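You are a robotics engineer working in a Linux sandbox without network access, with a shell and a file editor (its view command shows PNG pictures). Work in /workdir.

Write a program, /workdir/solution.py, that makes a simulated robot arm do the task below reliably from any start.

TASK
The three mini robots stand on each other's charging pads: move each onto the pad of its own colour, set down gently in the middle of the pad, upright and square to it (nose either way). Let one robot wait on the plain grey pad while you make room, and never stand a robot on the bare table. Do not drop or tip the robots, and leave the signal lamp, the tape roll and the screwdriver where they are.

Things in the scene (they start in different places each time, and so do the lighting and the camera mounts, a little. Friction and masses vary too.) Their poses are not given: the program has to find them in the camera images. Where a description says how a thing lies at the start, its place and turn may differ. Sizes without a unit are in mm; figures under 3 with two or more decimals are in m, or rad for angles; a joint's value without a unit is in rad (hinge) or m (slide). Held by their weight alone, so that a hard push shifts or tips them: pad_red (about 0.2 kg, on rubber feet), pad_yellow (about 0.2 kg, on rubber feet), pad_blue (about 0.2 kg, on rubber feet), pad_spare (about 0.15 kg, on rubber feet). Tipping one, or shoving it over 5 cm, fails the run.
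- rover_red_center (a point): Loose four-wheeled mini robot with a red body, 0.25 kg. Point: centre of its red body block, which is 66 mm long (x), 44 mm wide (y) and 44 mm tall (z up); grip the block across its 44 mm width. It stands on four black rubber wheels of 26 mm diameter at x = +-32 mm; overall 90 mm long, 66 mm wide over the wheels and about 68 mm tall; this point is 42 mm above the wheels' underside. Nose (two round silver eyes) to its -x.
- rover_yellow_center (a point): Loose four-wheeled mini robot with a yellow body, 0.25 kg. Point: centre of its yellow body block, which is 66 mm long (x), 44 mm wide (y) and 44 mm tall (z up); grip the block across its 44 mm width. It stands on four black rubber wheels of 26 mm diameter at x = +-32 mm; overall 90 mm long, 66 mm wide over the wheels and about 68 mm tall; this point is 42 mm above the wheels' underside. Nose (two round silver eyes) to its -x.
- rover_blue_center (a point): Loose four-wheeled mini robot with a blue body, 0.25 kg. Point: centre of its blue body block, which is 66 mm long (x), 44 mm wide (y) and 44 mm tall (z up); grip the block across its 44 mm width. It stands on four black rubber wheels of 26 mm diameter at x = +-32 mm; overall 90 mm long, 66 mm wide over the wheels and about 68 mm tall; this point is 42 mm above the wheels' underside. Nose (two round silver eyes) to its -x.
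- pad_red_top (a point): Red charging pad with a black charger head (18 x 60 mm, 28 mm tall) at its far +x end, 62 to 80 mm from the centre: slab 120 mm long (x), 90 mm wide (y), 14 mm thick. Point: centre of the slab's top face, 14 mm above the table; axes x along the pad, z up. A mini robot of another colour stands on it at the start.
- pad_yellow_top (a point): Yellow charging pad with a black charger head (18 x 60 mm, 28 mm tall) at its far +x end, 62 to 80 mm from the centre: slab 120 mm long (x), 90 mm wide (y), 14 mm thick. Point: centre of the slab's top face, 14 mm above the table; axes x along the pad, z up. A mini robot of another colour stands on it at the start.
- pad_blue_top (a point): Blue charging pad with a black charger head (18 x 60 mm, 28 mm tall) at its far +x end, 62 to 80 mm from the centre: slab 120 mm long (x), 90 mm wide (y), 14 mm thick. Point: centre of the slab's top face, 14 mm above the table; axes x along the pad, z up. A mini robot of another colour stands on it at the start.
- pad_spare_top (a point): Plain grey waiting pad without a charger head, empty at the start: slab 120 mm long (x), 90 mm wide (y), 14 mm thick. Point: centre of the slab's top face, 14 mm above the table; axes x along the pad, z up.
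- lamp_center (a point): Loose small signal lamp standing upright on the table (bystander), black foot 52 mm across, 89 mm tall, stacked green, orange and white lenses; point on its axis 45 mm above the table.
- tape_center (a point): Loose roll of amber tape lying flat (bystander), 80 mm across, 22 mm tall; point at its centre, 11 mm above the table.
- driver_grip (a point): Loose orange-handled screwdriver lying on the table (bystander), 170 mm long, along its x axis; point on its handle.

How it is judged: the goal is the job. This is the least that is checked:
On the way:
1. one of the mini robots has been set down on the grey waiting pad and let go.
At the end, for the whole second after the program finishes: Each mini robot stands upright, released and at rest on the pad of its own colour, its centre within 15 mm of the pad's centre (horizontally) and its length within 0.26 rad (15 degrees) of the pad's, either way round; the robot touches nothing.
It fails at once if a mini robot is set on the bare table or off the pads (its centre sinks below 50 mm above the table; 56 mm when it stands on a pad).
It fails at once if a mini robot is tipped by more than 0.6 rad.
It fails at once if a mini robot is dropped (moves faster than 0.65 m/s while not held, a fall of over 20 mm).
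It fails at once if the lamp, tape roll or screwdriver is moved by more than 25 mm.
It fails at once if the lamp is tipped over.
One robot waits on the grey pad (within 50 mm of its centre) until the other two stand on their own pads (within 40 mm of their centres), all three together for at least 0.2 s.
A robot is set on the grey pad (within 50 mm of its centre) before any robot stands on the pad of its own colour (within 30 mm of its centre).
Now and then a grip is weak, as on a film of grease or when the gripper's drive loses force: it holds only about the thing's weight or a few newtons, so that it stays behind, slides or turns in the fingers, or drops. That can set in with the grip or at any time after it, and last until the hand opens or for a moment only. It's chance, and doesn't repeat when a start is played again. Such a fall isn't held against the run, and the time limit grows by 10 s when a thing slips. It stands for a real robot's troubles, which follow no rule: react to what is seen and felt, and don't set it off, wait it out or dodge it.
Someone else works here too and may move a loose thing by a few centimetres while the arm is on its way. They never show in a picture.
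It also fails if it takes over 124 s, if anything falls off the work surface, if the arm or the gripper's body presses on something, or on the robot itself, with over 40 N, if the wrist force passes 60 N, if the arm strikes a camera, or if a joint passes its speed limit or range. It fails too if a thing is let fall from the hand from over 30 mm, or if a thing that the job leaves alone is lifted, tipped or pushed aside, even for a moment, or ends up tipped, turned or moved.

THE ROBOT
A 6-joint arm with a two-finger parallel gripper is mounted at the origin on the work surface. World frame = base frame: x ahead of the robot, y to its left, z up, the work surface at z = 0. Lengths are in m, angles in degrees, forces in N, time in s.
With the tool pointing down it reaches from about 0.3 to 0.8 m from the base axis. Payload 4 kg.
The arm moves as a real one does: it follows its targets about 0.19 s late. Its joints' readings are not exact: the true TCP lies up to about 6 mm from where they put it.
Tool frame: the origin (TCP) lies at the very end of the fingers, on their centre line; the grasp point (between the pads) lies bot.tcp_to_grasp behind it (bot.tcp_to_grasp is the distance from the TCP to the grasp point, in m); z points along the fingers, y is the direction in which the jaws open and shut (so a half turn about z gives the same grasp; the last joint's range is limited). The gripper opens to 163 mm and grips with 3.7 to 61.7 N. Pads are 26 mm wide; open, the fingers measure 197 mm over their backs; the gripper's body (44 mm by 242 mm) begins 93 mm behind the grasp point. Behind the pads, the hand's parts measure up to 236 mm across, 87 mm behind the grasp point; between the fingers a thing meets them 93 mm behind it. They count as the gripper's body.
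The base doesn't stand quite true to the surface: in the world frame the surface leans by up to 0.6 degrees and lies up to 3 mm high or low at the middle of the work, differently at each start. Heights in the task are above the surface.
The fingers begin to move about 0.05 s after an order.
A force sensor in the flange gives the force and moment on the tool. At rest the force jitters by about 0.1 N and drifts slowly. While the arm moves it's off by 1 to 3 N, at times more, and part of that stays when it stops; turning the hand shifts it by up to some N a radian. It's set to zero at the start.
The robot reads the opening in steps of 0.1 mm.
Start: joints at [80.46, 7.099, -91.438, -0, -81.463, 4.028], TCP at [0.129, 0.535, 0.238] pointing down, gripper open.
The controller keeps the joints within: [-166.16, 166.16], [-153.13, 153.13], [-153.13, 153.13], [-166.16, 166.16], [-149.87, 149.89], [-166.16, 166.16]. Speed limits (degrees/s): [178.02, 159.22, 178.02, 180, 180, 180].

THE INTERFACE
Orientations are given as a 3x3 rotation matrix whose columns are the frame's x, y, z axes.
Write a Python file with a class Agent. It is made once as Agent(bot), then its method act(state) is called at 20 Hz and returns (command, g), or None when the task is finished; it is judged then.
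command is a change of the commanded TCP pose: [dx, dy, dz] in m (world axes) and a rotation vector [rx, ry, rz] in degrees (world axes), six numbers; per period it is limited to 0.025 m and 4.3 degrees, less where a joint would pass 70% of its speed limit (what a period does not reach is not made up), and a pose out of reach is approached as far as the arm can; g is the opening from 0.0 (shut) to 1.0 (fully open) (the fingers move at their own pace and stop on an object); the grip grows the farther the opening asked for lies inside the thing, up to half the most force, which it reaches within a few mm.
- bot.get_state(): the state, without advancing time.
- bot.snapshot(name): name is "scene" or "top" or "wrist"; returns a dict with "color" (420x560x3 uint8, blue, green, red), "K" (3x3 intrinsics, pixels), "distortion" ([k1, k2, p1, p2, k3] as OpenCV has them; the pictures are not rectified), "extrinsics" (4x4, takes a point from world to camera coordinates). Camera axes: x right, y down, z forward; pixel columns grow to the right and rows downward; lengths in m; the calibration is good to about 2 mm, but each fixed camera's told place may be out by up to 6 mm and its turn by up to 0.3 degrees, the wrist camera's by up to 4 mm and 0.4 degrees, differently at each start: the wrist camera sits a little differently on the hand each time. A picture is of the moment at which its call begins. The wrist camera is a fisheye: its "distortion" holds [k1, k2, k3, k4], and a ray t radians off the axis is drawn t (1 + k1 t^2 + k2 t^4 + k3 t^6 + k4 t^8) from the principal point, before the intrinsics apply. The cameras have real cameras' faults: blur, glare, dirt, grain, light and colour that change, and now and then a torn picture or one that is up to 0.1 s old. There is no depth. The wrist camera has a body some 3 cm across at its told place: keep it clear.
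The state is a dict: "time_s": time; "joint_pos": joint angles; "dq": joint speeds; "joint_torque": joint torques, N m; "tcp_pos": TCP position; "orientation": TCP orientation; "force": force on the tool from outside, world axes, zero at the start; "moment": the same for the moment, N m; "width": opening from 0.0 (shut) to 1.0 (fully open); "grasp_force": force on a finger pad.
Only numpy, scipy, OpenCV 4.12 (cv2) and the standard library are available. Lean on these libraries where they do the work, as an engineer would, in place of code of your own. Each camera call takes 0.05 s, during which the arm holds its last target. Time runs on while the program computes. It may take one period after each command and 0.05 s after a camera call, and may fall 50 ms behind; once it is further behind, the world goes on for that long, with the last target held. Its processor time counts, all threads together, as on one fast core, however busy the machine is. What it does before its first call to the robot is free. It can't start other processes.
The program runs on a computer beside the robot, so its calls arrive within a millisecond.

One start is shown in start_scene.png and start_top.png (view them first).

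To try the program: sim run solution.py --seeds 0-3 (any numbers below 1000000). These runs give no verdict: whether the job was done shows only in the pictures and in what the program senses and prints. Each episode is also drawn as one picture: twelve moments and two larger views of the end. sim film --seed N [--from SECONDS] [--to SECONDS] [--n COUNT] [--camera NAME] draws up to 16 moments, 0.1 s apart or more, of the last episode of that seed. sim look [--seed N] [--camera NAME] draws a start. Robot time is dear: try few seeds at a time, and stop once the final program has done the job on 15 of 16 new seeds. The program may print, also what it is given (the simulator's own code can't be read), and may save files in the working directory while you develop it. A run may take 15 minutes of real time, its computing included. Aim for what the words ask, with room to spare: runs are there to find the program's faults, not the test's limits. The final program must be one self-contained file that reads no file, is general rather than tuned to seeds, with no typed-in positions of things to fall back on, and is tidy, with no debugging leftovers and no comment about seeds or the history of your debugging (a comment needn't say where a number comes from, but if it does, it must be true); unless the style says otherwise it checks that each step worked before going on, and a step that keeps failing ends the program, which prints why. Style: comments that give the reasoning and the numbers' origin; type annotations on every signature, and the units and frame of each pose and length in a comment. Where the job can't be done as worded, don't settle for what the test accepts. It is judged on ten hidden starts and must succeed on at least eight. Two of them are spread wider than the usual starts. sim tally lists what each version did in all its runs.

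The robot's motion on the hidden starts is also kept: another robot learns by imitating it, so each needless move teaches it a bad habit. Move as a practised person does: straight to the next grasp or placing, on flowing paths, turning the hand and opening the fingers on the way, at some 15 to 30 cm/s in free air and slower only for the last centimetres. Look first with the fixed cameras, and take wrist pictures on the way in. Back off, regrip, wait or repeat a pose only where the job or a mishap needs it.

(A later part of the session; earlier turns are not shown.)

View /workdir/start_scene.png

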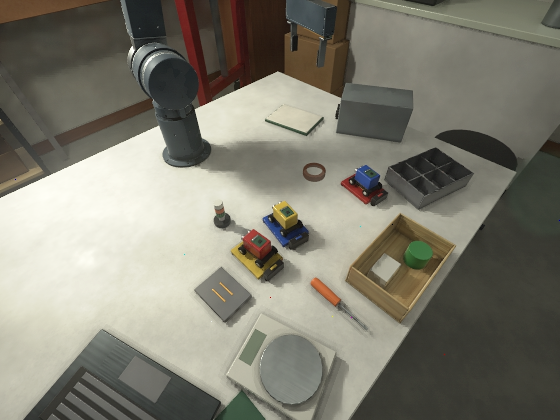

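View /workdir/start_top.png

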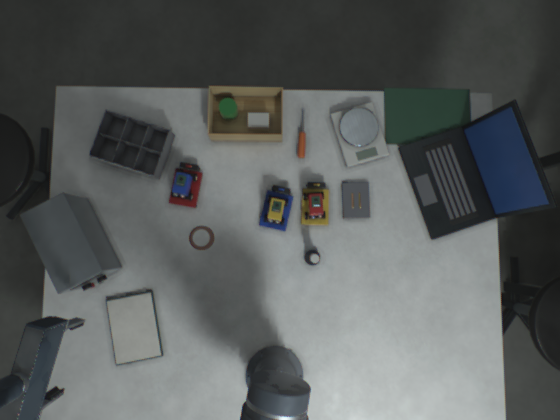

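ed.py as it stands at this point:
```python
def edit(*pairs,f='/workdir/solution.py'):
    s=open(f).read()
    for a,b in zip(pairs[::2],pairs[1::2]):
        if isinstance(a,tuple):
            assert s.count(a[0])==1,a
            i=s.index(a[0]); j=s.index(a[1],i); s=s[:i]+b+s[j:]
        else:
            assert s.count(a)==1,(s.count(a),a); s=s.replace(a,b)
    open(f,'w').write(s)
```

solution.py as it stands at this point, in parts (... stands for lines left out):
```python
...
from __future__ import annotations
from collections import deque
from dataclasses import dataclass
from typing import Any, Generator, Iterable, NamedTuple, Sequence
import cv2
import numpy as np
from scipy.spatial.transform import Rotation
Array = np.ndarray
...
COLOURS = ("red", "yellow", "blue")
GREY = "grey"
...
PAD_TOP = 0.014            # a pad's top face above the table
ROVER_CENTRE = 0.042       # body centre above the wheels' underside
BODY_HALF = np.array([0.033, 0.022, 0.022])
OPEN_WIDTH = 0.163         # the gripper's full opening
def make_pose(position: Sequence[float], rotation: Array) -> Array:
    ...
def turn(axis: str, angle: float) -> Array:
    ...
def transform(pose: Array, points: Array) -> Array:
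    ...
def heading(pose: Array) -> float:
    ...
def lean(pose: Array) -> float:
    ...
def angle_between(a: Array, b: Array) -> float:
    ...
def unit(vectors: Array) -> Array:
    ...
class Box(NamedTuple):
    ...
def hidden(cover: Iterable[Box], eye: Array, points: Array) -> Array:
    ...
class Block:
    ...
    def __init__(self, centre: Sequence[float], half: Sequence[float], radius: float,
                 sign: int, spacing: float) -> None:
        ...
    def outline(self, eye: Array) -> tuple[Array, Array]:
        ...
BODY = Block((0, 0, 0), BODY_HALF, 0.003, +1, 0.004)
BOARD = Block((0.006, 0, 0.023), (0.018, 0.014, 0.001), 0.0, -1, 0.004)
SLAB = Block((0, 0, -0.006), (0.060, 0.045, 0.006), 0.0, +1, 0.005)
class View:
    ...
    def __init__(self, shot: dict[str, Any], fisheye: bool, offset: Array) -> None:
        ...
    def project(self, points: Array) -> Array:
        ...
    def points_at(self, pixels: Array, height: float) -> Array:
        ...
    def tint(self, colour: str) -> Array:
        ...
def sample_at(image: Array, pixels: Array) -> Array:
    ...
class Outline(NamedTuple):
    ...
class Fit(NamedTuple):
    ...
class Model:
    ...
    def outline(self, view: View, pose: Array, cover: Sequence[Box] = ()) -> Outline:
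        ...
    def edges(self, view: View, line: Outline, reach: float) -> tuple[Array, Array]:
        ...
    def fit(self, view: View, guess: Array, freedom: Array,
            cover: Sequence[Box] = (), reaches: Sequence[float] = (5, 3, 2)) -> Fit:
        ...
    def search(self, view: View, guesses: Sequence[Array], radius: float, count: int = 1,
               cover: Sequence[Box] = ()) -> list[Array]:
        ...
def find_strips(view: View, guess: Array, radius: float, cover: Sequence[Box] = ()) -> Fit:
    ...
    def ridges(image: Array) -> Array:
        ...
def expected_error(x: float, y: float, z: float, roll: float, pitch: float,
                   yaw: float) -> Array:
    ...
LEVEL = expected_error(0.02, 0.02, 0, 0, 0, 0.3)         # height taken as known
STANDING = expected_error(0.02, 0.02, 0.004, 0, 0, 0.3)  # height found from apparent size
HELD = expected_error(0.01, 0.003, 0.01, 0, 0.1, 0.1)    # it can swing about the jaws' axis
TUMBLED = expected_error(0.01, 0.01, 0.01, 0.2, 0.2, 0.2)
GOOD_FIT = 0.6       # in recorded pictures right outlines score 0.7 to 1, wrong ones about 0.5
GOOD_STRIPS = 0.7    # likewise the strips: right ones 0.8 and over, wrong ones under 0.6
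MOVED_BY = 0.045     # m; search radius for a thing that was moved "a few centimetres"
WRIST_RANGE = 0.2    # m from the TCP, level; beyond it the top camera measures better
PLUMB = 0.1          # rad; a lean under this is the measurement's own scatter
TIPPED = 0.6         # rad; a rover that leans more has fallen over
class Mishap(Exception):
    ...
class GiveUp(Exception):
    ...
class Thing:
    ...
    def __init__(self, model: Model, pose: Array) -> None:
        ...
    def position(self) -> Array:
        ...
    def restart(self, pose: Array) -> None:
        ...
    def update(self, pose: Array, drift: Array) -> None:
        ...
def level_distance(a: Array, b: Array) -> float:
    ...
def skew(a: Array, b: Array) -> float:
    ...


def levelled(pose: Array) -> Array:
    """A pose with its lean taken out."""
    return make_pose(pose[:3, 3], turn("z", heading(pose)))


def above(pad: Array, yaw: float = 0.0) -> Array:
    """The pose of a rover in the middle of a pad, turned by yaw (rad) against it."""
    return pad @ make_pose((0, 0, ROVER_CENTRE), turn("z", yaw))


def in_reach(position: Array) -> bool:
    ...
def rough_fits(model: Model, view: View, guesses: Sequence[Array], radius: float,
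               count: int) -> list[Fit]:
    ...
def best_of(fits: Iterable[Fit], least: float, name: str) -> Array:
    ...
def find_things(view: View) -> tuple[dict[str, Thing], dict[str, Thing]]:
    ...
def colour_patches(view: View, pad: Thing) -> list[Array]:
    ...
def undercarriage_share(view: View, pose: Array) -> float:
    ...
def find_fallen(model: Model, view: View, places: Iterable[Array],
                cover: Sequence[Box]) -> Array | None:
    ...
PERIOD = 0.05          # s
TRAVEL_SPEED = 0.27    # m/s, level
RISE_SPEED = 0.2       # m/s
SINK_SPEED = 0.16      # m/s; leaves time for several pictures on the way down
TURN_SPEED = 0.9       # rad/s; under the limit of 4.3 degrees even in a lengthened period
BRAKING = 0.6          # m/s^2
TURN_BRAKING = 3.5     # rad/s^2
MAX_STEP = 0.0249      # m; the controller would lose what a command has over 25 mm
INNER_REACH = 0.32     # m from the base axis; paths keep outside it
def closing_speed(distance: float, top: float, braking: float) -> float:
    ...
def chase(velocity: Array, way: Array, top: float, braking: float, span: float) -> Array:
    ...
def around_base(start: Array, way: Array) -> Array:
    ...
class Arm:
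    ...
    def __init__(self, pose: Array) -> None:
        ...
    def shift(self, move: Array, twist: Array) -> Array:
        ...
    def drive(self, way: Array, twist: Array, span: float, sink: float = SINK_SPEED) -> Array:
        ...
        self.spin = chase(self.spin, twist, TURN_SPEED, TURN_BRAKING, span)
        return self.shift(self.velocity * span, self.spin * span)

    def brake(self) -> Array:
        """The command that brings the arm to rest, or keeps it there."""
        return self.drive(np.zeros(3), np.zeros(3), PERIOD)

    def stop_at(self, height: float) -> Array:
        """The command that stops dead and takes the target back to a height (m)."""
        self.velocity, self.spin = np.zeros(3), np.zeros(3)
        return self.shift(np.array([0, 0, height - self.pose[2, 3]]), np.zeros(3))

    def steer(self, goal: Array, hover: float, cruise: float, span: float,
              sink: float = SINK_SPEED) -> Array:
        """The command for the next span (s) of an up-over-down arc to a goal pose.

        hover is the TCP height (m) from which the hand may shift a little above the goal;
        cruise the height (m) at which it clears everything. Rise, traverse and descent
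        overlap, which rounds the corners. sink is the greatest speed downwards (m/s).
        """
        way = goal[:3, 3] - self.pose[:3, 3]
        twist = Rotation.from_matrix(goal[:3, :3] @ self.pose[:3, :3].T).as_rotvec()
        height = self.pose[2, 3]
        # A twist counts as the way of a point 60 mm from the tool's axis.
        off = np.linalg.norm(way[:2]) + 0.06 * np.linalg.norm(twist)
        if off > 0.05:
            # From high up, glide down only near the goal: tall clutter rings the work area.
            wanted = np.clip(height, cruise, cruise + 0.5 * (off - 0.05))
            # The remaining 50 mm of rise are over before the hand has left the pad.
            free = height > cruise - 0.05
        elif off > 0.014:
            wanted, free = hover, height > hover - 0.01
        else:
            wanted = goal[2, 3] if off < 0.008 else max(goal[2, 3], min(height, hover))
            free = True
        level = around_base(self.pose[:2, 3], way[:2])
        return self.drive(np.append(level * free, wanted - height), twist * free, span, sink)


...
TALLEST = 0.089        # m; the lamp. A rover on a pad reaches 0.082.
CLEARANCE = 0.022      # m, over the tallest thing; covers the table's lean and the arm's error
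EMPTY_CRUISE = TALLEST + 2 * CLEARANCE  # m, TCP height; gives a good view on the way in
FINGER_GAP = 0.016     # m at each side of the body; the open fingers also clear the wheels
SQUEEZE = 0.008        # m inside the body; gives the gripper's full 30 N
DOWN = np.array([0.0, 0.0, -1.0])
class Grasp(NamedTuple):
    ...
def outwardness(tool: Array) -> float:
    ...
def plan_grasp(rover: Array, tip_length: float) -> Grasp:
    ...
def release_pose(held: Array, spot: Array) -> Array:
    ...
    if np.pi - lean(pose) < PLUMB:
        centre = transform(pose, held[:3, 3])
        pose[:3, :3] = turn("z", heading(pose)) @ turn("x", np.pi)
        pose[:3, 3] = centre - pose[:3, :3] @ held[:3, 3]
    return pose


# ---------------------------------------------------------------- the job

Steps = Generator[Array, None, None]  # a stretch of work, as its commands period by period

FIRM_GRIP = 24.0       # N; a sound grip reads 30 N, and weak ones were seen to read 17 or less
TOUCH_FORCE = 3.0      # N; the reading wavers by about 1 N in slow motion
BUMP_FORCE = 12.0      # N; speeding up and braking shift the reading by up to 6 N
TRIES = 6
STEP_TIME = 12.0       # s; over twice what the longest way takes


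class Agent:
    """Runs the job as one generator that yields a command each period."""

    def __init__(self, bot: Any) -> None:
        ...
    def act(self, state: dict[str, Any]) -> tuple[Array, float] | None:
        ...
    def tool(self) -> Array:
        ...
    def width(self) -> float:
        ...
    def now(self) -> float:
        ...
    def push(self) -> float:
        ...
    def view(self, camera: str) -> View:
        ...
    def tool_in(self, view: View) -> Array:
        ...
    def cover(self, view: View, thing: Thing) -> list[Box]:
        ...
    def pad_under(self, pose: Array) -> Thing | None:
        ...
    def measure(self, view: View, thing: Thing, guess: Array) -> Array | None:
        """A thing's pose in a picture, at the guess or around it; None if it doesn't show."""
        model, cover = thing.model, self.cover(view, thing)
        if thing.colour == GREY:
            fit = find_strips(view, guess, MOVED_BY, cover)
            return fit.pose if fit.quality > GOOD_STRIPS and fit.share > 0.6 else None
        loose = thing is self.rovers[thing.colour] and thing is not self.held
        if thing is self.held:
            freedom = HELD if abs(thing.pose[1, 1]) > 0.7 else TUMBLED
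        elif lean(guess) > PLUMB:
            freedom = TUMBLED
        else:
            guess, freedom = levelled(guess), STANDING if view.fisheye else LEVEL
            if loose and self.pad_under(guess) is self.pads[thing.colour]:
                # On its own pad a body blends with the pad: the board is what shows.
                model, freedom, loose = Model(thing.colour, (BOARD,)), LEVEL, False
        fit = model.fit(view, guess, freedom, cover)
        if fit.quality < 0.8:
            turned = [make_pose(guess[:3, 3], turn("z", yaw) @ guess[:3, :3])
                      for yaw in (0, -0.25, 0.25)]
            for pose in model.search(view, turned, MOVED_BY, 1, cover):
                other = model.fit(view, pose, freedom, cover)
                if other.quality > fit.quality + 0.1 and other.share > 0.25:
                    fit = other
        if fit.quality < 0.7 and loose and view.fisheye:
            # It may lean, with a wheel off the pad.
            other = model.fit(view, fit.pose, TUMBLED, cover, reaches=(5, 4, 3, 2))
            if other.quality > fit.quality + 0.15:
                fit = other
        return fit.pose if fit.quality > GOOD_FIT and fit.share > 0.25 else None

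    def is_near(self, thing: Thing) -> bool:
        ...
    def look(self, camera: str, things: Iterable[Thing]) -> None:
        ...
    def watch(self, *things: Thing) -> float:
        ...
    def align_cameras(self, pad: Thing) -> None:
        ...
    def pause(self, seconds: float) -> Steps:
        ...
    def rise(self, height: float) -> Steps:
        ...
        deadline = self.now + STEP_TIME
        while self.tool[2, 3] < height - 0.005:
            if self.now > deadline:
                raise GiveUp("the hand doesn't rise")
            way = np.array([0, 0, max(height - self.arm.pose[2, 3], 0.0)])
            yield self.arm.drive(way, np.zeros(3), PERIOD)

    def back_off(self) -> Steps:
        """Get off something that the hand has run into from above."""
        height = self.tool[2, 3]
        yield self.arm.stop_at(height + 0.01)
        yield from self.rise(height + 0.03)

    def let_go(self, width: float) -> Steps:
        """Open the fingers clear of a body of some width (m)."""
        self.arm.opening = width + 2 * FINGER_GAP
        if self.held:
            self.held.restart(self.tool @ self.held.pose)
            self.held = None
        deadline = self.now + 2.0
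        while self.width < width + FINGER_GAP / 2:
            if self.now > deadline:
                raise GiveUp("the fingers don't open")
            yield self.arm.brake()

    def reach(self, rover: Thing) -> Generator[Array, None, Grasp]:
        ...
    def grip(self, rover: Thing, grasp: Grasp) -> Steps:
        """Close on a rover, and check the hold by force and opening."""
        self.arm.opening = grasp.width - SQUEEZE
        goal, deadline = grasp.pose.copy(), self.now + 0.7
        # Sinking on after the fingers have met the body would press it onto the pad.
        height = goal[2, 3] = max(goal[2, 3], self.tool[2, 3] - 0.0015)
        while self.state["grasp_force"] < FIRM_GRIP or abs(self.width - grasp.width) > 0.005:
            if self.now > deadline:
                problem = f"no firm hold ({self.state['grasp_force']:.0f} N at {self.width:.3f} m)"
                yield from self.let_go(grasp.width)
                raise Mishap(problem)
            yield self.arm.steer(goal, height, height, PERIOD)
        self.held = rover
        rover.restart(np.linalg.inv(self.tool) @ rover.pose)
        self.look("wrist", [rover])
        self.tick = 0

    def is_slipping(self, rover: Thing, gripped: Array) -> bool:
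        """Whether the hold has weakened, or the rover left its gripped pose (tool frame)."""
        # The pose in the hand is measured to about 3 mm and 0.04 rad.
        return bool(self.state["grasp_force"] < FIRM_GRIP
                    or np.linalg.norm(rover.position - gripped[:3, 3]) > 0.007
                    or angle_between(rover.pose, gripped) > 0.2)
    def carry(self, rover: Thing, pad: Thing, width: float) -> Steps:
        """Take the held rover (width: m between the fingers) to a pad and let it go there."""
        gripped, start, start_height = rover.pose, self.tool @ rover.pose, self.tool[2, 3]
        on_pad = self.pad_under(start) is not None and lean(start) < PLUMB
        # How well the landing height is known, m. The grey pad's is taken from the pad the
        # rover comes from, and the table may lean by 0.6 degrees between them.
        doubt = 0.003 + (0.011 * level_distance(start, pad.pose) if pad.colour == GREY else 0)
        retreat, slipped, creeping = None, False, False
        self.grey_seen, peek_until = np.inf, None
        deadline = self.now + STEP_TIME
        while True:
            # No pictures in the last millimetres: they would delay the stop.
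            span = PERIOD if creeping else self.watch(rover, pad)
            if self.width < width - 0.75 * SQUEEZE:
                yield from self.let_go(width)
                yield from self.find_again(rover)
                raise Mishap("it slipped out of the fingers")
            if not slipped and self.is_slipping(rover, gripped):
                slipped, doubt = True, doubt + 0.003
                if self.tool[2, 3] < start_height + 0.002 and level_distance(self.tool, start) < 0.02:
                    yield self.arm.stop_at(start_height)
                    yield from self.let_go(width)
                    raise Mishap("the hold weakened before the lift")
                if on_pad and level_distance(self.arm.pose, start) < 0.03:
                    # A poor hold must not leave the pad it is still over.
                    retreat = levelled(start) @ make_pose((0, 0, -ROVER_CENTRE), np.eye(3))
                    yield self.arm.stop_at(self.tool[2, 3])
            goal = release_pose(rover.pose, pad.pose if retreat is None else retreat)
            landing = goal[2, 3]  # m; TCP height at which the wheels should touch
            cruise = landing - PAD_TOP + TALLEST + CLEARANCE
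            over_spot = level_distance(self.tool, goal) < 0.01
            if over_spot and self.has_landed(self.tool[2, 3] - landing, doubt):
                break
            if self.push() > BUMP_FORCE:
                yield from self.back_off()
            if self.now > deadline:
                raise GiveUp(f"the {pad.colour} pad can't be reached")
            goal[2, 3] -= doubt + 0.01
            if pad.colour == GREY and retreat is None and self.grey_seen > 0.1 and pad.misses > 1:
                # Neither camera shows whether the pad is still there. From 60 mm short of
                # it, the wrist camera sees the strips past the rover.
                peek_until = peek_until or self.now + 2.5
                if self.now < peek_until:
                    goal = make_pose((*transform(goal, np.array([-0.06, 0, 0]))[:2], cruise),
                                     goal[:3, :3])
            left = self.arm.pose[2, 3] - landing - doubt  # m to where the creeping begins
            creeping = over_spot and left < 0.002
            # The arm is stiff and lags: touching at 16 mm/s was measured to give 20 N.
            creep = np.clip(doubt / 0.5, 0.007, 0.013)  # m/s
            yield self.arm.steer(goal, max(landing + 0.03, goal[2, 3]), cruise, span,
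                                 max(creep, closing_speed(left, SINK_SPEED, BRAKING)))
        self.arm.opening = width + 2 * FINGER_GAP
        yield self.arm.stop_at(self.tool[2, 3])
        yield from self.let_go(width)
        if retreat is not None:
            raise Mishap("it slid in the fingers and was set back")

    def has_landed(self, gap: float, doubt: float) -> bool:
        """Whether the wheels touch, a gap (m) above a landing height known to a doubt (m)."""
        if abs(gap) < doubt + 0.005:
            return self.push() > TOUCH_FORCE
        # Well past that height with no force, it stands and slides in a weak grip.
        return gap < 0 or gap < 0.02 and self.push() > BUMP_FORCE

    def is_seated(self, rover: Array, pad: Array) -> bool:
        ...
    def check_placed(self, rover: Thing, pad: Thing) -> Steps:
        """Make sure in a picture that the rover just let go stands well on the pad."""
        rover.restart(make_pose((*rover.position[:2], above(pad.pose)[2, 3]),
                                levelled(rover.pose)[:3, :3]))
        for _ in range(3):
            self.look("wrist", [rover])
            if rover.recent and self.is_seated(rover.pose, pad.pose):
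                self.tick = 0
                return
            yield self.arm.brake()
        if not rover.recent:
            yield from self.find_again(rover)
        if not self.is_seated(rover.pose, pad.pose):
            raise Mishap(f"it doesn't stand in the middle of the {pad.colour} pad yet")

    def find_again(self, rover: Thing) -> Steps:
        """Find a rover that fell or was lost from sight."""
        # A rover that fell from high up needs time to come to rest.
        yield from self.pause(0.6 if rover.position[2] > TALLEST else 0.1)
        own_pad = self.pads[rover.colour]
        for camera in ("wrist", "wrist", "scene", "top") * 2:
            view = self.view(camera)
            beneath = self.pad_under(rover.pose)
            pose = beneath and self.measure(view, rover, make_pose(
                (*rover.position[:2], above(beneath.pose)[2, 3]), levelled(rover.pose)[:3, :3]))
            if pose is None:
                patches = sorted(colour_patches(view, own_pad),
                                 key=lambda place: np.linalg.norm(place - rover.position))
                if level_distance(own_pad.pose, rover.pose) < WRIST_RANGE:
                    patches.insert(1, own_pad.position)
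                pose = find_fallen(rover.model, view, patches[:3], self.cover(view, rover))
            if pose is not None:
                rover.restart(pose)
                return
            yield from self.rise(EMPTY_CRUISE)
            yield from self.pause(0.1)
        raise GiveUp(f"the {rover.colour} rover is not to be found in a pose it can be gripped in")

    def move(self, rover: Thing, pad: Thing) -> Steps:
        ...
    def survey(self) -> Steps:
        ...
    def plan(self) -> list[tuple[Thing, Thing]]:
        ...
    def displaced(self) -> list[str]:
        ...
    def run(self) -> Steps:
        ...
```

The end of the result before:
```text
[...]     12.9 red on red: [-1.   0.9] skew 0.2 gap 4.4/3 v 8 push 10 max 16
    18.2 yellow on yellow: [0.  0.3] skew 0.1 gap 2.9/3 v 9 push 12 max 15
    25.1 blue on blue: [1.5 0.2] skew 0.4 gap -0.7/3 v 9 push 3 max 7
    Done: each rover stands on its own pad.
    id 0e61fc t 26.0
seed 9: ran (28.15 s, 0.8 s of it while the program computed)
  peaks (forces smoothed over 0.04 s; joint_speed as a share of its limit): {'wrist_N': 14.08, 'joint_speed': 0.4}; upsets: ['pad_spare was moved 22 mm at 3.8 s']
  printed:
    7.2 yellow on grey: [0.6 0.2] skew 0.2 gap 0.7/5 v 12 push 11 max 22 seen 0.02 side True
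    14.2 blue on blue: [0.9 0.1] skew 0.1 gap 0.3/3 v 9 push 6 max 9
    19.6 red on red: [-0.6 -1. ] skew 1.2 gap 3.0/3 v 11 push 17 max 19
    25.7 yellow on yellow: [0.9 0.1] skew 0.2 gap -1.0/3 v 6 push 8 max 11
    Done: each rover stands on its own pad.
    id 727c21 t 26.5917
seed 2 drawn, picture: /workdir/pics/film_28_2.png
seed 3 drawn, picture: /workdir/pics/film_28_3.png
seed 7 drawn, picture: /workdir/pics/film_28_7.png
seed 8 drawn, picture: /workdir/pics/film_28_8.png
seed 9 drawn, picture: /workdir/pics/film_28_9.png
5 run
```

```bash
cd /workdir; python3 an.py c4403f m 16 21.2; python3 an.py c4403f s 19.8 21.1;  python3 an.py 6469d9 m 5.5 8 | grep grey; python3 an.py 727c21 m 3 7 | grep grey; python3 an.py 727c21 m 10 14.3 | grep pad
```

View /workdir/pics/film_28_3.png

```text
17.02 wrist tcp [ 520.8 -209.7  135.3] rover red   [ 690.7 -127.8   52.9] [ 7.4 -0.   0. ] 
17.02 wrist tcp [ 520.8 -209.7  135.3] pad yellow   [ 684.1 -137.    17.8] [11.7 -0.  -0. ] 
17.18 wrist tcp [ 558.1 -192.6  135.4] rover red   [ 686.4 -129.7   57. ] [8.4 0.  0. ] 
17.18 wrist tcp [ 558.1 -192.6  135.4] pad yellow   [ 683.2 -137.3   21.7] [11.9 -0.  -0. ] 
17.32 wrist tcp [ 594.3 -175.3  135.4] rover red   [ 684.7 -130.9   59.8] [7.5 0.  0. ] 
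17.32 wrist tcp [ 594.3 -175.3  135.4] pad yellow   [ 683.8 -137.4   21.9] [11.6 -0.  -0. ] 
17.48 wrist tcp [ 629.6 -158.3  135.3] rover red   [ 684.1 -132.    61.4] [ 7.3  0.  -0. ] 
17.48 wrist tcp [ 629.6 -158.3  135.3] pad yellow   [ 683.1 -138.    20.1] [11.5  0.  -0. ] 
17.62 wrist tcp [ 657.8 -144.6  126.1] rover red   [ 682.9 -132.3   58.9] [7.1 0.  0. ] 
17.62 wrist tcp [ 657.8 -144.6  126.1] pad yellow   [ 683.  -138.2   18.8] [11.5  0.  -0. ] 
17.77 wrist tcp [ 672.7 -135.7  110.6] rover red   [ 682.9 -132.6   60.3] [7.2 0.  0. ] 
17.77 wrist tcp [ 672.7 -135.7  110.6] pad yellow   [ 681.7 -138.7   17.4] [11.6 -0.   0. ] 
17.93 wrist tcp [ 681.4 -132.4   91.8] rover red   [ 682.4 -132.6   60. ] [7. 0. 0.] 
17.93 wrist tcp [ 681.4 -132.4   91.8] pad yellow   [ 681.4 -138.7   17.5] [11.7 -0.   0. ] 
18.07 wrist tcp [ 684.2 -132.5   72.4] rover red   [ 682.3 -132.6   59.4] [ 6.8  0.  -0. ] 
18.07 wrist tcp [ 684.2 -132.5   72.4] pad yellow   [ 681.2 -138.6   17.5] [11.7 -0.   0. ] 
18.23 wrist tcp [ 682.3 -132.2   58. ] rover red   [ 682.5 -132.4   60. ] [7.1 0.  0. ] 
18.23 wrist tcp [ 682.3 -132.2   58. ] pad yellow   [ 681.4 -138.5   17.4] [11.5 -0.   0. ] 
18.62 wrist tcp [ 682.9 -132.3   52.7] rover red H [-0.6 -0.1 -6.8] [ 7.1  0.2 -0. ] 
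18.73 wrist tcp [ 682.9 -132.3   52.7] rover red H [-0.6 -0.1 -6.8] [ 7.1  0.2 -0. ] 
18.88 wrist tcp [ 681.4 -132.1   53.1] rover red H [-0.6 -0.1 -6.7] [7.1 0.4 0.1] 
19.02 wrist tcp [ 678.8 -131.7   69. ] rover red H [-0.7 -0.  -6.7] [7.1 0.9 0.2] 
19.18 wrist tcp [ 682.6 -132.3  101.8] rover red H [-0.8 -0.1 -6.8] [6.7 0.4 0. ] 
19.32 wrist tcp [ 680.6 -125.5  128.5] rover red H [-1.   0.  -6.4] [ 3.3  0.2 -0. ] 
19.48 wrist tcp [ 671.  -100.5  145.3] rover red H [-1.  -0.  -6.5] [-2.5  0.1 -0. ] 
19.62 wrist tcp [653.7 -65.2 152.2] rover red H [-1.1  0.1 -6.2] [-6.3  0.5  0. ] 
19.62 wrist tcp [653.7 -65.2 152.2] pad red   [578.5  85.9   7.7] [-8.4 -0.  -0. ] 
19.77 wrist tcp [637.6 -28.2 154.1] rover red H [-1.1  0.1 -6.3] [-8.1  0.4  0.1] 
19.77 wrist tcp [637.6 -28.2 154.1] pad red   [578.7  87.3   4.3] [-8.1 -0.  -0. ] 
19.93 wrist tcp [620.1   8.2 154.1] rover red H [-0.7 -0.  -6.9] [-8.3  0.4  0.1] 
19.93 wrist tcp [620.1   8.2 154.1] pad red   [580.7  86.2   4.3] [-8.6 -0.  -0. ] 
20.07 wrist tcp [604.6  40.9 150. ] rover red H [-0.6 -0.1 -7.1] [-7.9  0.1  0.1] 
20.07 wrist tcp [604.6  40.9 150. ] pad red   [583.9  84.8   6.2] [-8.8 -0.   0. ] 
20.23 wrist tcp [593.3  64.8 133.4] rover red H [-0.6  0.  -7.2] [-8.1  0.   0.2] 
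20.23 wrist tcp [593.3  64.8 133.4] pad red   [585.8  83.9   9.5] [-9. -0.  0.] 
20.38 wrist tcp [586.5  78.5 110. ] rover red H [-0.3  0.1 -7.6] [-8.4  0.   0.1] 
20.38 wrist tcp [586.5  78.5 110. ] pad red   [585.9  81.9  12.1] [-8.5 -0.   0. ] 
20.52 wrist tcp [585.7  83.   84.3] rover red H [-0.3  0.1 -7.6] [-8.7  0.   0.1] 
20.52 wrist tcp [585.7  83.   84.3] pad red   [586.5  81.3  14.4] [-8.4 -0.   0. ] 
20.68 wrist tcp [585.9  83.2  62.5] rover red H [-0.1  0.1 -7.8] [-8.9 -0.   0. ] 
20.68 wrist tcp [585.9  83.2  62.5] pad red   [587.1  81.6  16.6] [-8.2 -0.   0. ] 
20.98 wrist tcp [587.1  83.5  52.6] rover red   [583.9  83.3  56.4] [-8.5 -0.   0. ] 
19.88 [595.9  54.5 142.6] [626.   -3.3 154.1] 36 43.8 30.8 [-0.5 -2.9 -2.5] 0ms
19.93 [590.3  65.7 132.2] [620.    8.3 154. ] 36 43.8 30.8 [-1.  -4.3 -2.6] 15ms
20.02 [586.1  74.3 120.2] [609.4  31.2 152.2] 36 43.8 30.8 [-2.  -5.1 -3.3] 0ms
20.07 [583.8  80.2 108.2] [604.6  40.9 150. ] 36 43.8 30.8 [-0.9 -4.7 -0.7] 14ms
20.18 [582.3  83.8  96.2] [597.1  58.2 140.3] 36 43.8 30.8 [ 0.4 -3.6 -0.7] 0ms
20.23 [584.   84.4  84.2] [593.3  64.9 133.4] 36 43.8 30.8 [-0.1 -2.4 -1.9] 16ms
20.32 [584.4  84.6  72.2] [588.5  75.2 118. ] 36 43.8 30.8 [-2.  -4.6 -1.9] 0ms
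20.38 [585.9  84.   62.3] [586.5  78.6 109.9] 36 43.8 30.8 [-2.2 -4.3 -2.3] 16ms
20.48 [586.3  83.8  55.2] [585.9  82.3  92.7] 36 43.8 30.8 [-2.7 -4.9 -2. ] 0ms
20.52 [586.2  82.4  51.6] [585.7  83.   84.3] 36 43.8 30.8 [-2.1 -4.8 -2.6] 13ms
20.62 [586.2  82.1  50. ] [586.1  83.3  68.7] 36 43.8 30.8 [-1.1 -6.  -3.7] 0ms
20.68 [586.7  81.5  49.5] [585.9  83.3  62.4] 36 43.8 30.8 [-1.4 -5.2 -2.7] 11ms
20.77 [586.8  81.4  49.1] [585.6  83.2  54.5] 36 43.8 30.8 [-1.3 -5.  -2.2] 0ms
20.82 [586.8  81.4  53.3] [585.7  83.2  53.3] 76 43.8 30.9 [-7.9 -7.3 30.5] 0ms
20.88 [586.8  81.4  53.3] [585.7  83.2  53.2] 76 43.8 30.9 [-9.7 -7.7 33.4] 0ms
20.93 [586.8  81.4  53.3] [586.7  83.4  52.7] 76 48.0 0.0 [-0.6 -4.8  1.2] 0ms
20.98 [586.8  81.4  55.5] [587.1  83.5  52.6] 76 56.0 0.0 [-1.5 -4.9  0.4] 13ms
21.07 [586.8  81.4  60. ] [587.1  83.4  52.6] 76 72.1 0.0 [-2.2 -4.9 -0.1] 0ms
 6.15 scene tcp [530.5 -47.6 157.3] pad grey   [ 447.4 -223.7   20.2] [ 4.4 -0.  -0. ] 
 6.30 wrist tcp [513.6 -84.5 157.2] pad grey   [ 453.6 -225.2   20.2] [ 4.4 -0.  -0. ] 
 6.45 scene tcp [ 496.8 -121.4  157.2] pad grey   [ 464.2 -232.4   20.2] [ 4.4 -0.  -0. ] 
 6.60 wrist tcp [ 482.  -158.   157.4] pad grey   [ 470.5 -236.    20.2] [ 4.4 -0.  -0. ] 
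 6.75 scene tcp [ 472.6 -189.9  153.9] pad grey   [ 464.2 -232.4   20.2] [ 4.4 -0.  -0. ] 
 6.90 wrist tcp [ 471.6 -213.8  138. ] pad grey   [ 464.2 -232.4   20.2] [ 4.4 -0.  -0. ] MISS
 7.05 scene tcp [ 470.1 -226.5  114. ] pad grey   [ 464.2 -232.4   20.2] [ 4.4 -0.  -0. ] MISS
 7.20 wrist tcp [ 466.5 -229.6   90.1] pad grey   [ 464.2 -232.4   20.2] [ 4.4 -0.  -0. ] MISS
 4.49 scene tcp [623.  174.8  49.4] pad grey   [450.   49.4  15.4] [ 7.6 -0.   0. ] 
 5.24 wrist tcp [595.3 155.1 141.9] pad grey   [450.   49.4  15.4] [ 7.6 -0.   0. ] MISS
 5.39 scene tcp [562.2 132.2 149. ] pad grey   [450.   49.4  15.4] [ 7.6 -0.   0. ] 
 5.54 wrist tcp [529.6 108.8 151. ] pad grey   [450.   49.4  15.4] [ 7.6 -0.   0. ] MISS
 5.69 scene tcp [498.7  86.7 151. ] pad grey   [450.   49.4  15.4] [ 7.6 -0.   0. ] 
 5.84 wrist tcp [476.4  70.3 142.4] pad grey   [450.   49.4  15.4] [ 7.6 -0.   0. ] MISS
 5.99 scene tcp [461.6  59.9 121.3] pad grey   [450.   49.4  15.4] [ 7.6 -0.   0. ] 
 6.14 wrist tcp [455.2  55.2  98.7] pad grey   [450.   49.4  15.4] [ 7.6 -0.   0. ] MISS
 6.29 scene tcp [453.3  53.7  77.6] pad grey   [450.   49.4  15.4] [ 7.6 -0.   0. ] MISS
12.29 wrist tcp [572.8  13.1 148.6] pad blue   [614.6 173.1  11.4] [-14.1  -0.   -0. ] 
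12.44 wrist tcp [583.9  52.  148.8] pad blue   [614.5 172.   12. ] [-14.2  -0.   -0. ] 
12.59 wrist tcp [595.   90.8 148.8] pad blue   [614.2 172.   11.2] [-14.5  -0.    0. ] 
12.74 wrist tcp [605.  125.4 145.8] pad blue   [614.2 170.9  13.3] [-14.7  -0.   -0. ] 
12.89 wrist tcp [610.9 150.5 129.2] pad blue   [614.4 170.8  13.7] [-14.9  -0.    0. ] 
13.04 wrist tcp [613.7 165.4 104. ] pad blue   [614.3 170.8  14.3] [-14.8  -0.   -0. ] 
13.19 wrist tcp [617.5 171.8  82.2] pad blue   [614.  170.7  15.9] [-14.5  -0.    0. ]
```

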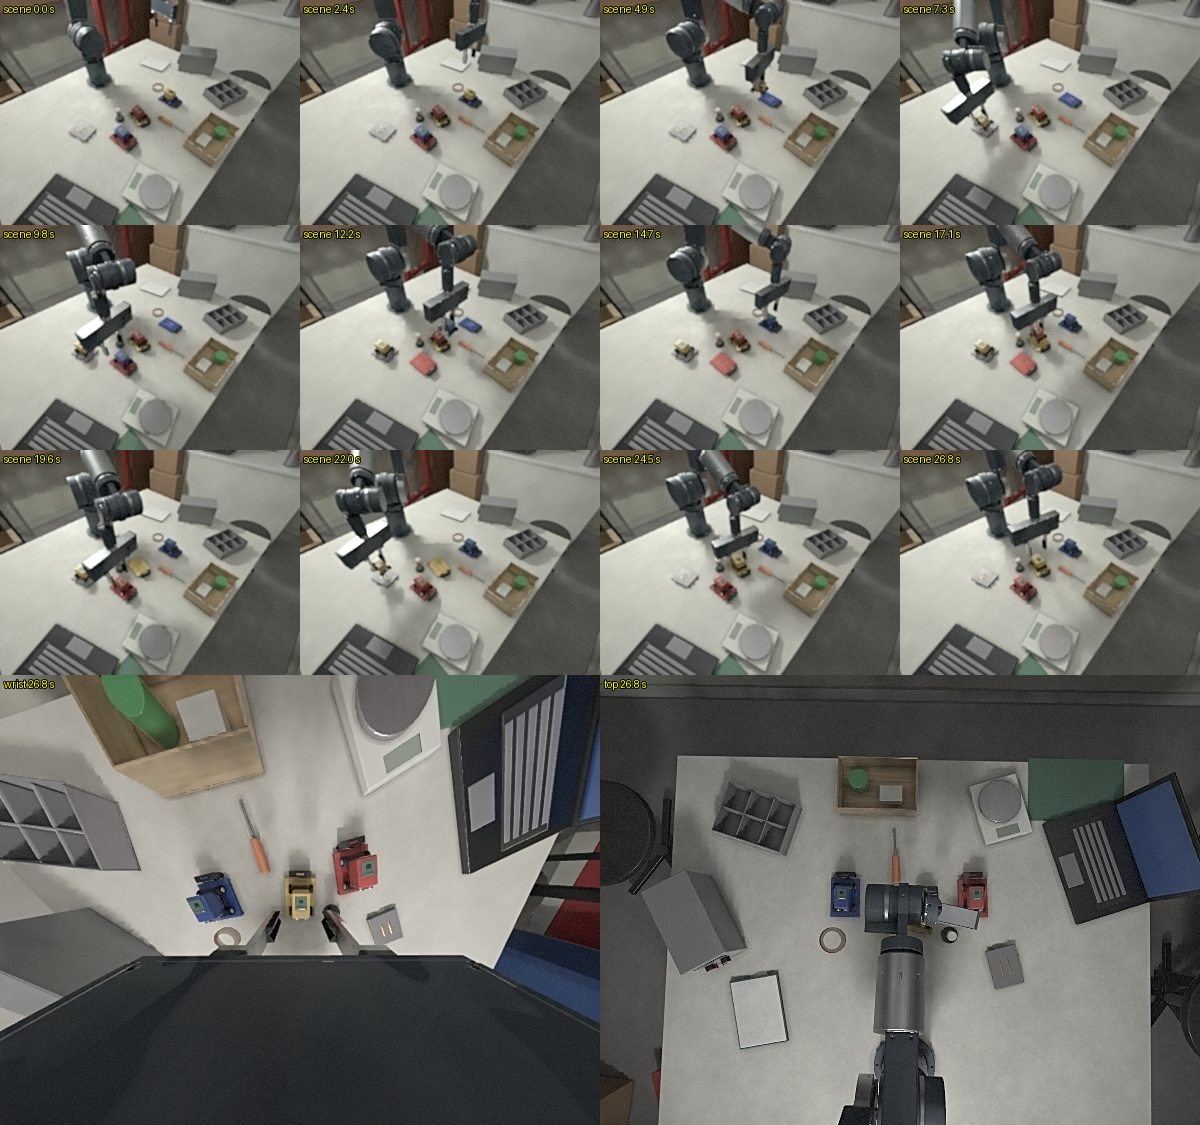

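```bash
cd /workdir; python3 - <<'E'
from ed import edit
edit('''            guess, freedom = levelled(guess), STANDING if view.fisheye else LEVEL
''','''            # Height comes only from close wrist pictures that no carried rover obstructs.
            guess = levelled(guess)
            freedom = STANDING if view.fisheye and not self.held else LEVEL
''',
'''        self.look("wrist", [rover])
        self.tick = 0

''','''        self.look("wrist", [rover])
        self.tick = 0
        # The rover's height, measured just as the next rover's will be, gives its pad's.
        standing = self.tool @ rover.pose
        pad = self.pad_under(standing)
        if pad and lean(standing) < PLUMB:
            pad.restart(at_height(pad.pose, standing[2, 3] - ROVER_CENTRE))

''',
'''def above(pad''','''def at_height(pose: Array, height: float) -> Array:
    """A pose moved straight up or down to a height (m)."""
    return make_pose((*pose[:2, 3], height), pose[:3, :3])


def above(pad''',
'''            goal = release_pose(rover.pose, pad.pose if retreat is None else retreat)
            landing = goal[2, 3]  # m; TCP height at which the wheels should touch
''','''            spot = pad.pose if retreat is None else retreat
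            goal = release_pose(rover.pose, spot)
            # The TCP height (m) at which the wheels should touch; a rover can only slide down.
            landing = max(goal[2, 3], release_pose(gripped, spot)[2, 3])
''',
'''                    goal = make_pose((*transform(goal, np.array([-0.06, 0, 0]))[:2], cruise),
                                     goal[:3, :3])
''','''                    goal = at_height(goal @ make_pose((-0.06, 0, 0), np.eye(3)), cruise)
''',
'''        rover.restart(make_pose((*rover.position[:2], above(pad.pose)[2, 3]),
                                levelled(rover.pose)[:3, :3]))
''','''        if pad.colour == GREY:
            # Only the touch has told this pad's height.
            pad.restart(at_height(pad.pose, rover.position[2] - ROVER_CENTRE))
        rover.restart(at_height(levelled(rover.pose), above(pad.pose)[2, 3]))
''',
'''            pose = beneath and self.measure(view, rover, make_pose(
                (*rover.position[:2], above(beneath.pose)[2, 3]), levelled(rover.pose)[:3, :3]))
''','''            pose = None
            if beneath:
                # Most often it has stayed on, or dropped straight onto, the pad below.
                guess = at_height(levelled(rover.pose), above(beneath.pose)[2, 3])
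                pose = self.measure(view, rover, guess)
''')
E
cat > drop.txt <<'E'

_B2=Agent
class Agent(_B2):
    "test only: lets the rover fall part-way through some carries"
    def __init__(s,bot):
        s.done=set(); s.until=-1; s.job=None; s.rng=np.random.default_rng(); super().__init__(bot)
    def carry(s,rover,pad,width):
        key=(rover.colour,pad.colour)
        s.job=None if key in s.done else (key,pad,level_distance(s.tool,pad.pose)*s.rng.uniform(.05,.8))
        try: yield from super().carry(rover,pad,width)
        finally: s.job=None
    def act(s,st):
        r=super().act(st)
        if r and s.job and level_distance(s.tool,s.job[1].pose)<s.job[2]:
            s.done.add(s.job[0]); s.job=None; s.until=s.now+.16; print(f'{s.now:.1f} FORCED DROP',np.round(s.tool[:3,3]*1e3))
        if r and s.now<s.until: return r[0],.05/.163
        return r
E
cat solution.py dbg.txt drop.txt > devdrop.py; sim run devdrop.py --seeds 10-12
```

```text
seed 10: stopped at 7.42 s: the force at the wrist passed 60 N (7.42 s, 0.59 s of it while the program computed)
  peaks (forces smoothed over 0.04 s; joint_speed as a share of its limit): {'wrist_N': 75.11, 'joint_speed': 0.21}
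  printed:
    7.0 FORCED DROP [549. 242. 143.]
seed 11: stopped at 17.57 s: the force at the wrist passed 60 N (17.57 s, 0.62 s of it while the program computed)
  peaks (forces smoothed over 0.04 s; joint_speed as a share of its limit): {'wrist_N': 65.36, 'joint_speed': 0.41}
  printed:
    5.6 s, yellow rover: the hold weakened before the lift.
    8.0 FORCED DROP [526. 107. 148.]
    9.3 found [509. 112.  45.] [17.  4. 14.] wrist
    9.3 s, yellow rover: it slipped out of the fingers.
    13.5 yellow on grey: [ 0.6 -1.2] skew 0.8 gap -1.9/7 v 13 push 11 max 18 seen 0.01 side True
    17.1 FORCED DROP [643. -92. 141.]
seed 12: stopped at 5.80 s: the force at the wrist passed 60 N (5.8 s, 0.62 s of it while the program computed)
  peaks (forces smoothed over 0.04 s; joint_speed as a share of its limit): {'wrist_N': 60.26, 'joint_speed': 0.33}
  printed:
    5.3 FORCED DROP [517.  -6. 131.]
seed 10 drawn, picture: /workdir/pics/film_31_10.png
seed 11 drawn, picture: /workdir/pics/film_31_11.png
seed 12 drawn, picture: /workdir/pics/film_31_12.png
3 run
```

```bash
cd /workdir; sim film --seed 12 --from 5.1 --to 5.8 --n 8 --camera wrist; sim film --seed 11 --from 7.9 --to 11.5 --n 16 --camera wrist
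```

```text
picture: /workdir/pics/part_3_12.png
picture: /workdir/pics/part_4_11.png
```

View /workdir/pics/part_3_12.png

View /workdir/pics/part_4_11.png

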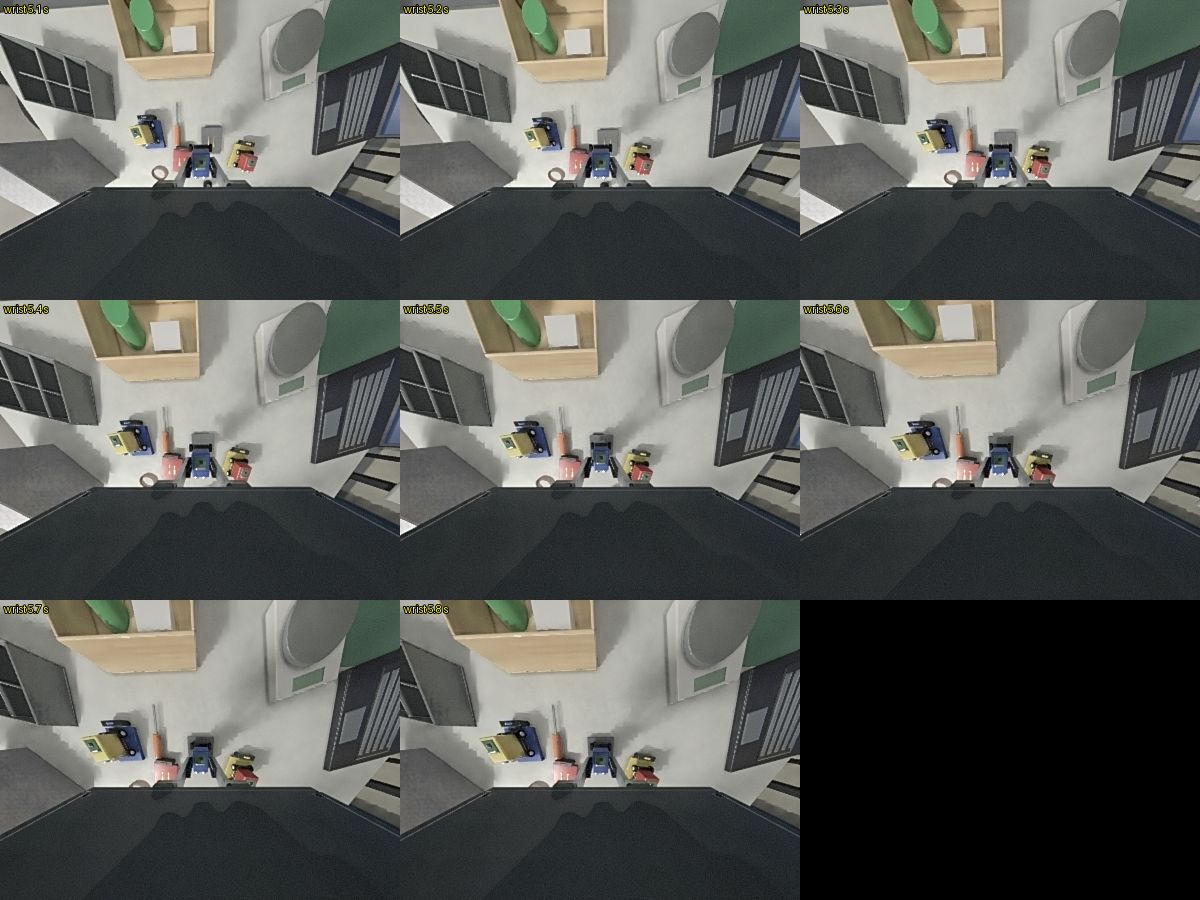

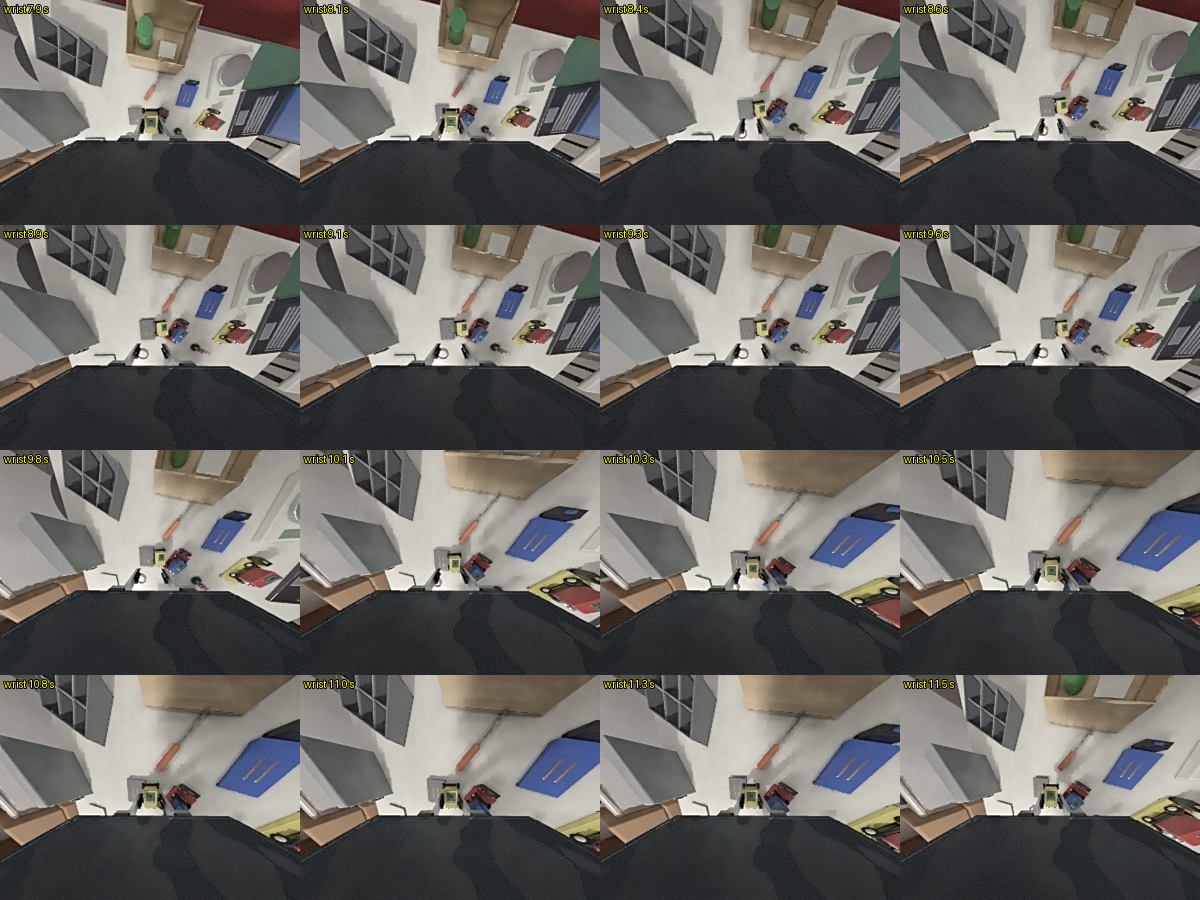

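```bash
cd /workdir; python3 - <<'E'
from ed import edit
edit(('    def stop_at(','    def steer('),'''    def stop_at(self, height: float) -> Array:
        """The command that ends rising or sinking at once and puts the target at a height (m)."""
        self.velocity[2] = 0.0
        move = np.append(self.velocity[:2] * PERIOD, height - self.pose[2, 3])
        return self.shift(move, self.spin * PERIOD)

''',
('    def back_off(','    def let_go('),'''    def halt_descent(self) -> Steps:
        """Take back a target that leads the hand downwards, as it does by up to 30 mm."""
        height = self.tool[2, 3]
        while self.arm.pose[2, 3] < height - 0.004:
            yield self.arm.stop_at(height + 0.005)

    def back_off(self) -> Steps:
        """Get off something that the hand has run into from above."""
        height = self.tool[2, 3]
        yield self.arm.stop_at(height + 0.01)
        yield from self.rise(height + 0.03)

''',
('    def carry(','    def has_landed('),'''    def check_hold(self, rover: Thing, width: float) -> Steps:
        """If the fingers have closed past a rover of some width (m): open them and find it."""
        if self.state["grasp_force"] < 1.0 and self.width < width - 0.002:
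            self.arm.opening = width + 2 * FINGER_GAP
            yield from self.halt_descent()
            yield from self.let_go(width)
            yield from self.find_again(rover)
            raise Mishap("it slipped out of the fingers")

    def react_to_slip(self, start: Array, start_height: float,
                      width: float) -> Generator[Array, None, Array | None]:
        """Meet a weakened hold on a rover that was gripped at a start pose.

        start_height (m) is where the TCP was then, width (m) what the fingers hold.
        Returns the spot to set the rover back on, or None if it is best taken on.
        """
        if level_distance(self.arm.pose, start) < 0.03:
            if self.tool[2, 3] < start_height + 0.002:
                self.arm.opening = width + 2 * FINGER_GAP
                yield self.arm.stop_at(start_height)
                yield from self.let_go(width)
                raise Mishap("the hold weakened before the lift")
            # A poor hold must not leave the pad that it is still over.
            if self.pad_under(start) and lean(start) < PLUMB and self.arm.velocity[2] > 0:
                yield self.arm.stop_at(self.tool[2, 3])
                return at_height(levelled(start), start[2, 3] - ROVER_CENTRE)
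        # Should the rover fall, the fingers must not come down on it.
        yield from self.halt_descent()
        return None

    def carry(self, rover: Thing, pad: Thing, width: float) -> Steps:
        """Take the held rover (width: m between the fingers) to a pad and let it go there."""
        gripped, start, start_height = rover.pose, self.tool @ rover.pose, self.tool[2, 3]
        # How well the landing height is known, m. The grey pad's is taken from the pad the
        # rover comes from, and the table may lean by 0.6 degrees between them.
        doubt = 0.003 + (0.011 * level_distance(start, pad.pose) if pad.colour == GREY else 0)
        retreat, slip_time, peek_until, creeping = None, None, None, False
        self.grey_seen = np.inf
        deadline = self.now + STEP_TIME
        while True:
            yield from self.check_hold(rover, width)
            if slip_time is None and self.is_slipping(rover, gripped):
                slip_time, doubt = self.now, doubt + 0.003
                print(f"{self.now:.1f} s, {rover.colour} rover: the hold is weak.")
                retreat = yield from self.react_to_slip(start, start_height, width)
            # No pictures in the last millimetres: they would delay the stop.
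            span = PERIOD if creeping else self.watch(rover, pad)
            spot = pad.pose if retreat is None else retreat
            goal = release_pose(rover.pose, spot)
            # The TCP height (m) at which the wheels should touch; a rover can only slide down.
            landing = max(goal[2, 3], release_pose(gripped, spot)[2, 3])
            cruise = landing - PAD_TOP + TALLEST + CLEARANCE
            over_spot = level_distance(self.tool, goal) < 0.01
            if over_spot and self.has_landed(self.tool[2, 3] - landing, doubt):
                break
            if self.push() > BUMP_FORCE:
                yield from self.back_off()
            if self.now > deadline:
                raise GiveUp(f"the {pad.colour} pad can't be reached")
            goal = at_height(goal, landing - doubt - 0.01)
            if pad.colour == GREY and retreat is None and self.grey_seen > 0.1 and pad.misses > 1:
                # Neither camera shows whether the pad is still there. From 60 mm short of
                # it, the wrist camera sees the strips past the rover.
                peek_until = peek_until or self.now + 2.5
                if self.now < peek_until:
                    goal = at_height(goal @ make_pose((-0.06, 0, 0), np.eye(3)), cruise)
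            left = self.arm.pose[2, 3] - landing - doubt  # m to where the creeping begins
            creeping = over_spot and left < 0.002
            sink = sink_speed(left, doubt, None if slip_time is None else self.now - slip_time)
            yield self.arm.steer(goal, max(landing + 0.03, goal[2, 3]), cruise, span, sink)
        self.arm.opening = width + 2 * FINGER_GAP
        yield self.arm.stop_at(self.tool[2, 3])
        yield from self.let_go(width)
        if retreat is not None:
            raise Mishap("it was set back for a new grip")

''',
'''# ---------------------------------------------------------------- the job
''','''def sink_speed(left: float, doubt: float, since_slip: float | None) -> float:
    """The speed (m/s) at which to lower a rover.

    left (m) is the way to where it may first touch, doubt (m) how well that is known, and
    since_slip the time (s) since the hold weakened, if it has.
    """
    # The arm is stiff and lags: touching at 16 mm/s was measured to give 20 N.
    creep = float(np.clip(doubt / 0.5, 0.007, 0.013))
    if since_slip is None:
        top = SINK_SPEED
    else:
        # Two pictures have to show where the rover now hangs, and it may slide further.
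        top = 0.0 if since_slip < 0.3 else 0.06
    return max(creep, closing_speed(left, top, BRAKING))


# ---------------------------------------------------------------- the job
''',
"STEP_TIME = 12.0       # s; over twice what the longest way takes","STEP_TIME = 15.0       # s; over twice what the longest way takes")
E
sed -i 's/s.until=s.now+.16/s.until=s.now+.11/' drop.txt
cat solution.py dbg.txt drop.txt > devdrop.py; sim run devdrop.py --seeds 10-12
```

```text
seed 10: ran (53.88 s, 2.38 s of it while the program computed)
  peaks (forces smoothed over 0.04 s; joint_speed as a share of its limit): {'wrist_N': 8.67, 'joint_speed': 0.46}
  printed:
    6.7 FORCED DROP [562. 144. 147.]
    6.8 s, blue rover: the hold is weak.
    7.9 found [557. 266.  33.] [145.   8.  97.] wrist
    7.9 s, blue rover: it slipped out of the fingers.
    12.9 found [567. 275.  45.] [51. 74.  3.] scene
    12.9 s, blue rover: it was not where it was expected.
    15.5 found [557. 265.  45.] [-43.  12. -94.] wrist
    15.5 s, blue rover: it was not where it was expected.
    20.7 blue on grey: [ 2.1 -1.2] skew 2.6 gap 0.5/3 v 9 push 8 max 12 seen 0.01 side True
    25.1 FORCED DROP [580.  55. 148.]
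    25.3 s, red rover: the hold is weak.
    26.3 found [579. -12.  41.] [-10.  -0.   0.] wrist
    26.3 s, red rover: it slipped out of the fingers.
    30.4 red on red: [0.3 0.3] skew 0.6 gap 0.1/3 v 8 push 7 max 11
    35.3 FORCED DROP [526.  31. 149.]
    35.4 s, yellow rover: the hold is weak.
    36.4 found [463. 107.  44.] [90.  3. -1.] wrist
    36.4 s, yellow rover: it slipped out of the fingers.
    42.0 yellow on yellow: [0.3 0.2] skew 0.1 gap 1.0/3 v 10 push 7 max 14
    47.0 FORCED DROP [ 398. -286.  147.]
    47.2 s, blue rover: the hold is weak.
    48.2 found [ 382. -311.   58.] [-4. -0.  0.] wrist
    48.2 s, blue rover: it slipped out of the fingers.
    51.3 blue on blue: [ 1.1 -0. ] skew 0.0 gap 0.1/3 v 8 push 9 max 13
    Done: each rover stands on its own pad.
    id dd3738 t 52.1917
seed 11: ran (16.22 s, 2.77 s of it while the program computed)
  peaks (forces smoothed over 0.04 s; joint_speed as a share of its limit): {'wrist_N': 4.05, 'joint_speed': 0.3}
  printed:
    6.5 FORCED DROP [590.   7. 150.]
    6.6 s, yellow rover: the hold is weak.
    7.6 found [617. 102.  27.] [-133.   -7.   97.] wrist
    7.6 s, yellow rover: it slipped out of the fingers.
    Giving up: the yellow rover is not to be found in a pose it can be gripped in.
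    id 518e1d t 14.9167
seed 12: ran (34.46 s, 2.61 s of it while the program computed)
  peaks (forces smoothed over 0.04 s; joint_speed as a share of its limit): {'wrist_N': 8.1, 'joint_speed': 0.33}
  printed:
    5.2 FORCED DROP [506.  16. 150.]
    5.4 s, blue rover: the hold is weak.
    6.4 found [525. -20.  61.] [-10.   0.   0.] wrist
    6.4 s, blue rover: it slipped out of the fingers.
    8.1 blue on grey: [-1.5  2.9] skew 5.5 gap -0.1/3 v -1 push 4 max 4 seen inf side True
    11.5 FORCED DROP [440.   6. 153.]
    11.7 s, red rover: the hold is weak.
    12.6 found [446.  47.  60.] [-39.   0.   0.] wrist
    12.6 s, red rover: it slipped out of the fingers.
    17.1 red on red: [-0.7  0.5] skew 0.4 gap -0.6/3 v 7 push 8 max 12
    21.3 FORCED DROP [482. -58. 155.]
    21.5 s, yellow rover: the hold is weak.
    22.4 found [ 467. -120.   62.] [-8. -0. -0.] wrist
    22.4 s, yellow rover: it slipped out of the fingers.
    26.1 yellow on yellow: [-0.6 -0. ] skew 0.2 gap 2.0/3 v 11 push 3 max 10
    29.3 FORCED DROP [542.  81. 153.]
    29.5 s, blue rover: the hold is weak.
    Giving up: the blue rover is not to be found in a pose it can be gripped in.
    id c0f3ff t 32.9833
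seed 10 drawn, picture: /workdir/pics/film_34_10.png
seed 11 drawn, picture: /workdir/pics/film_34_11.png
seed 12 drawn, picture: /workdir/pics/film_34_12.png
3 run
```

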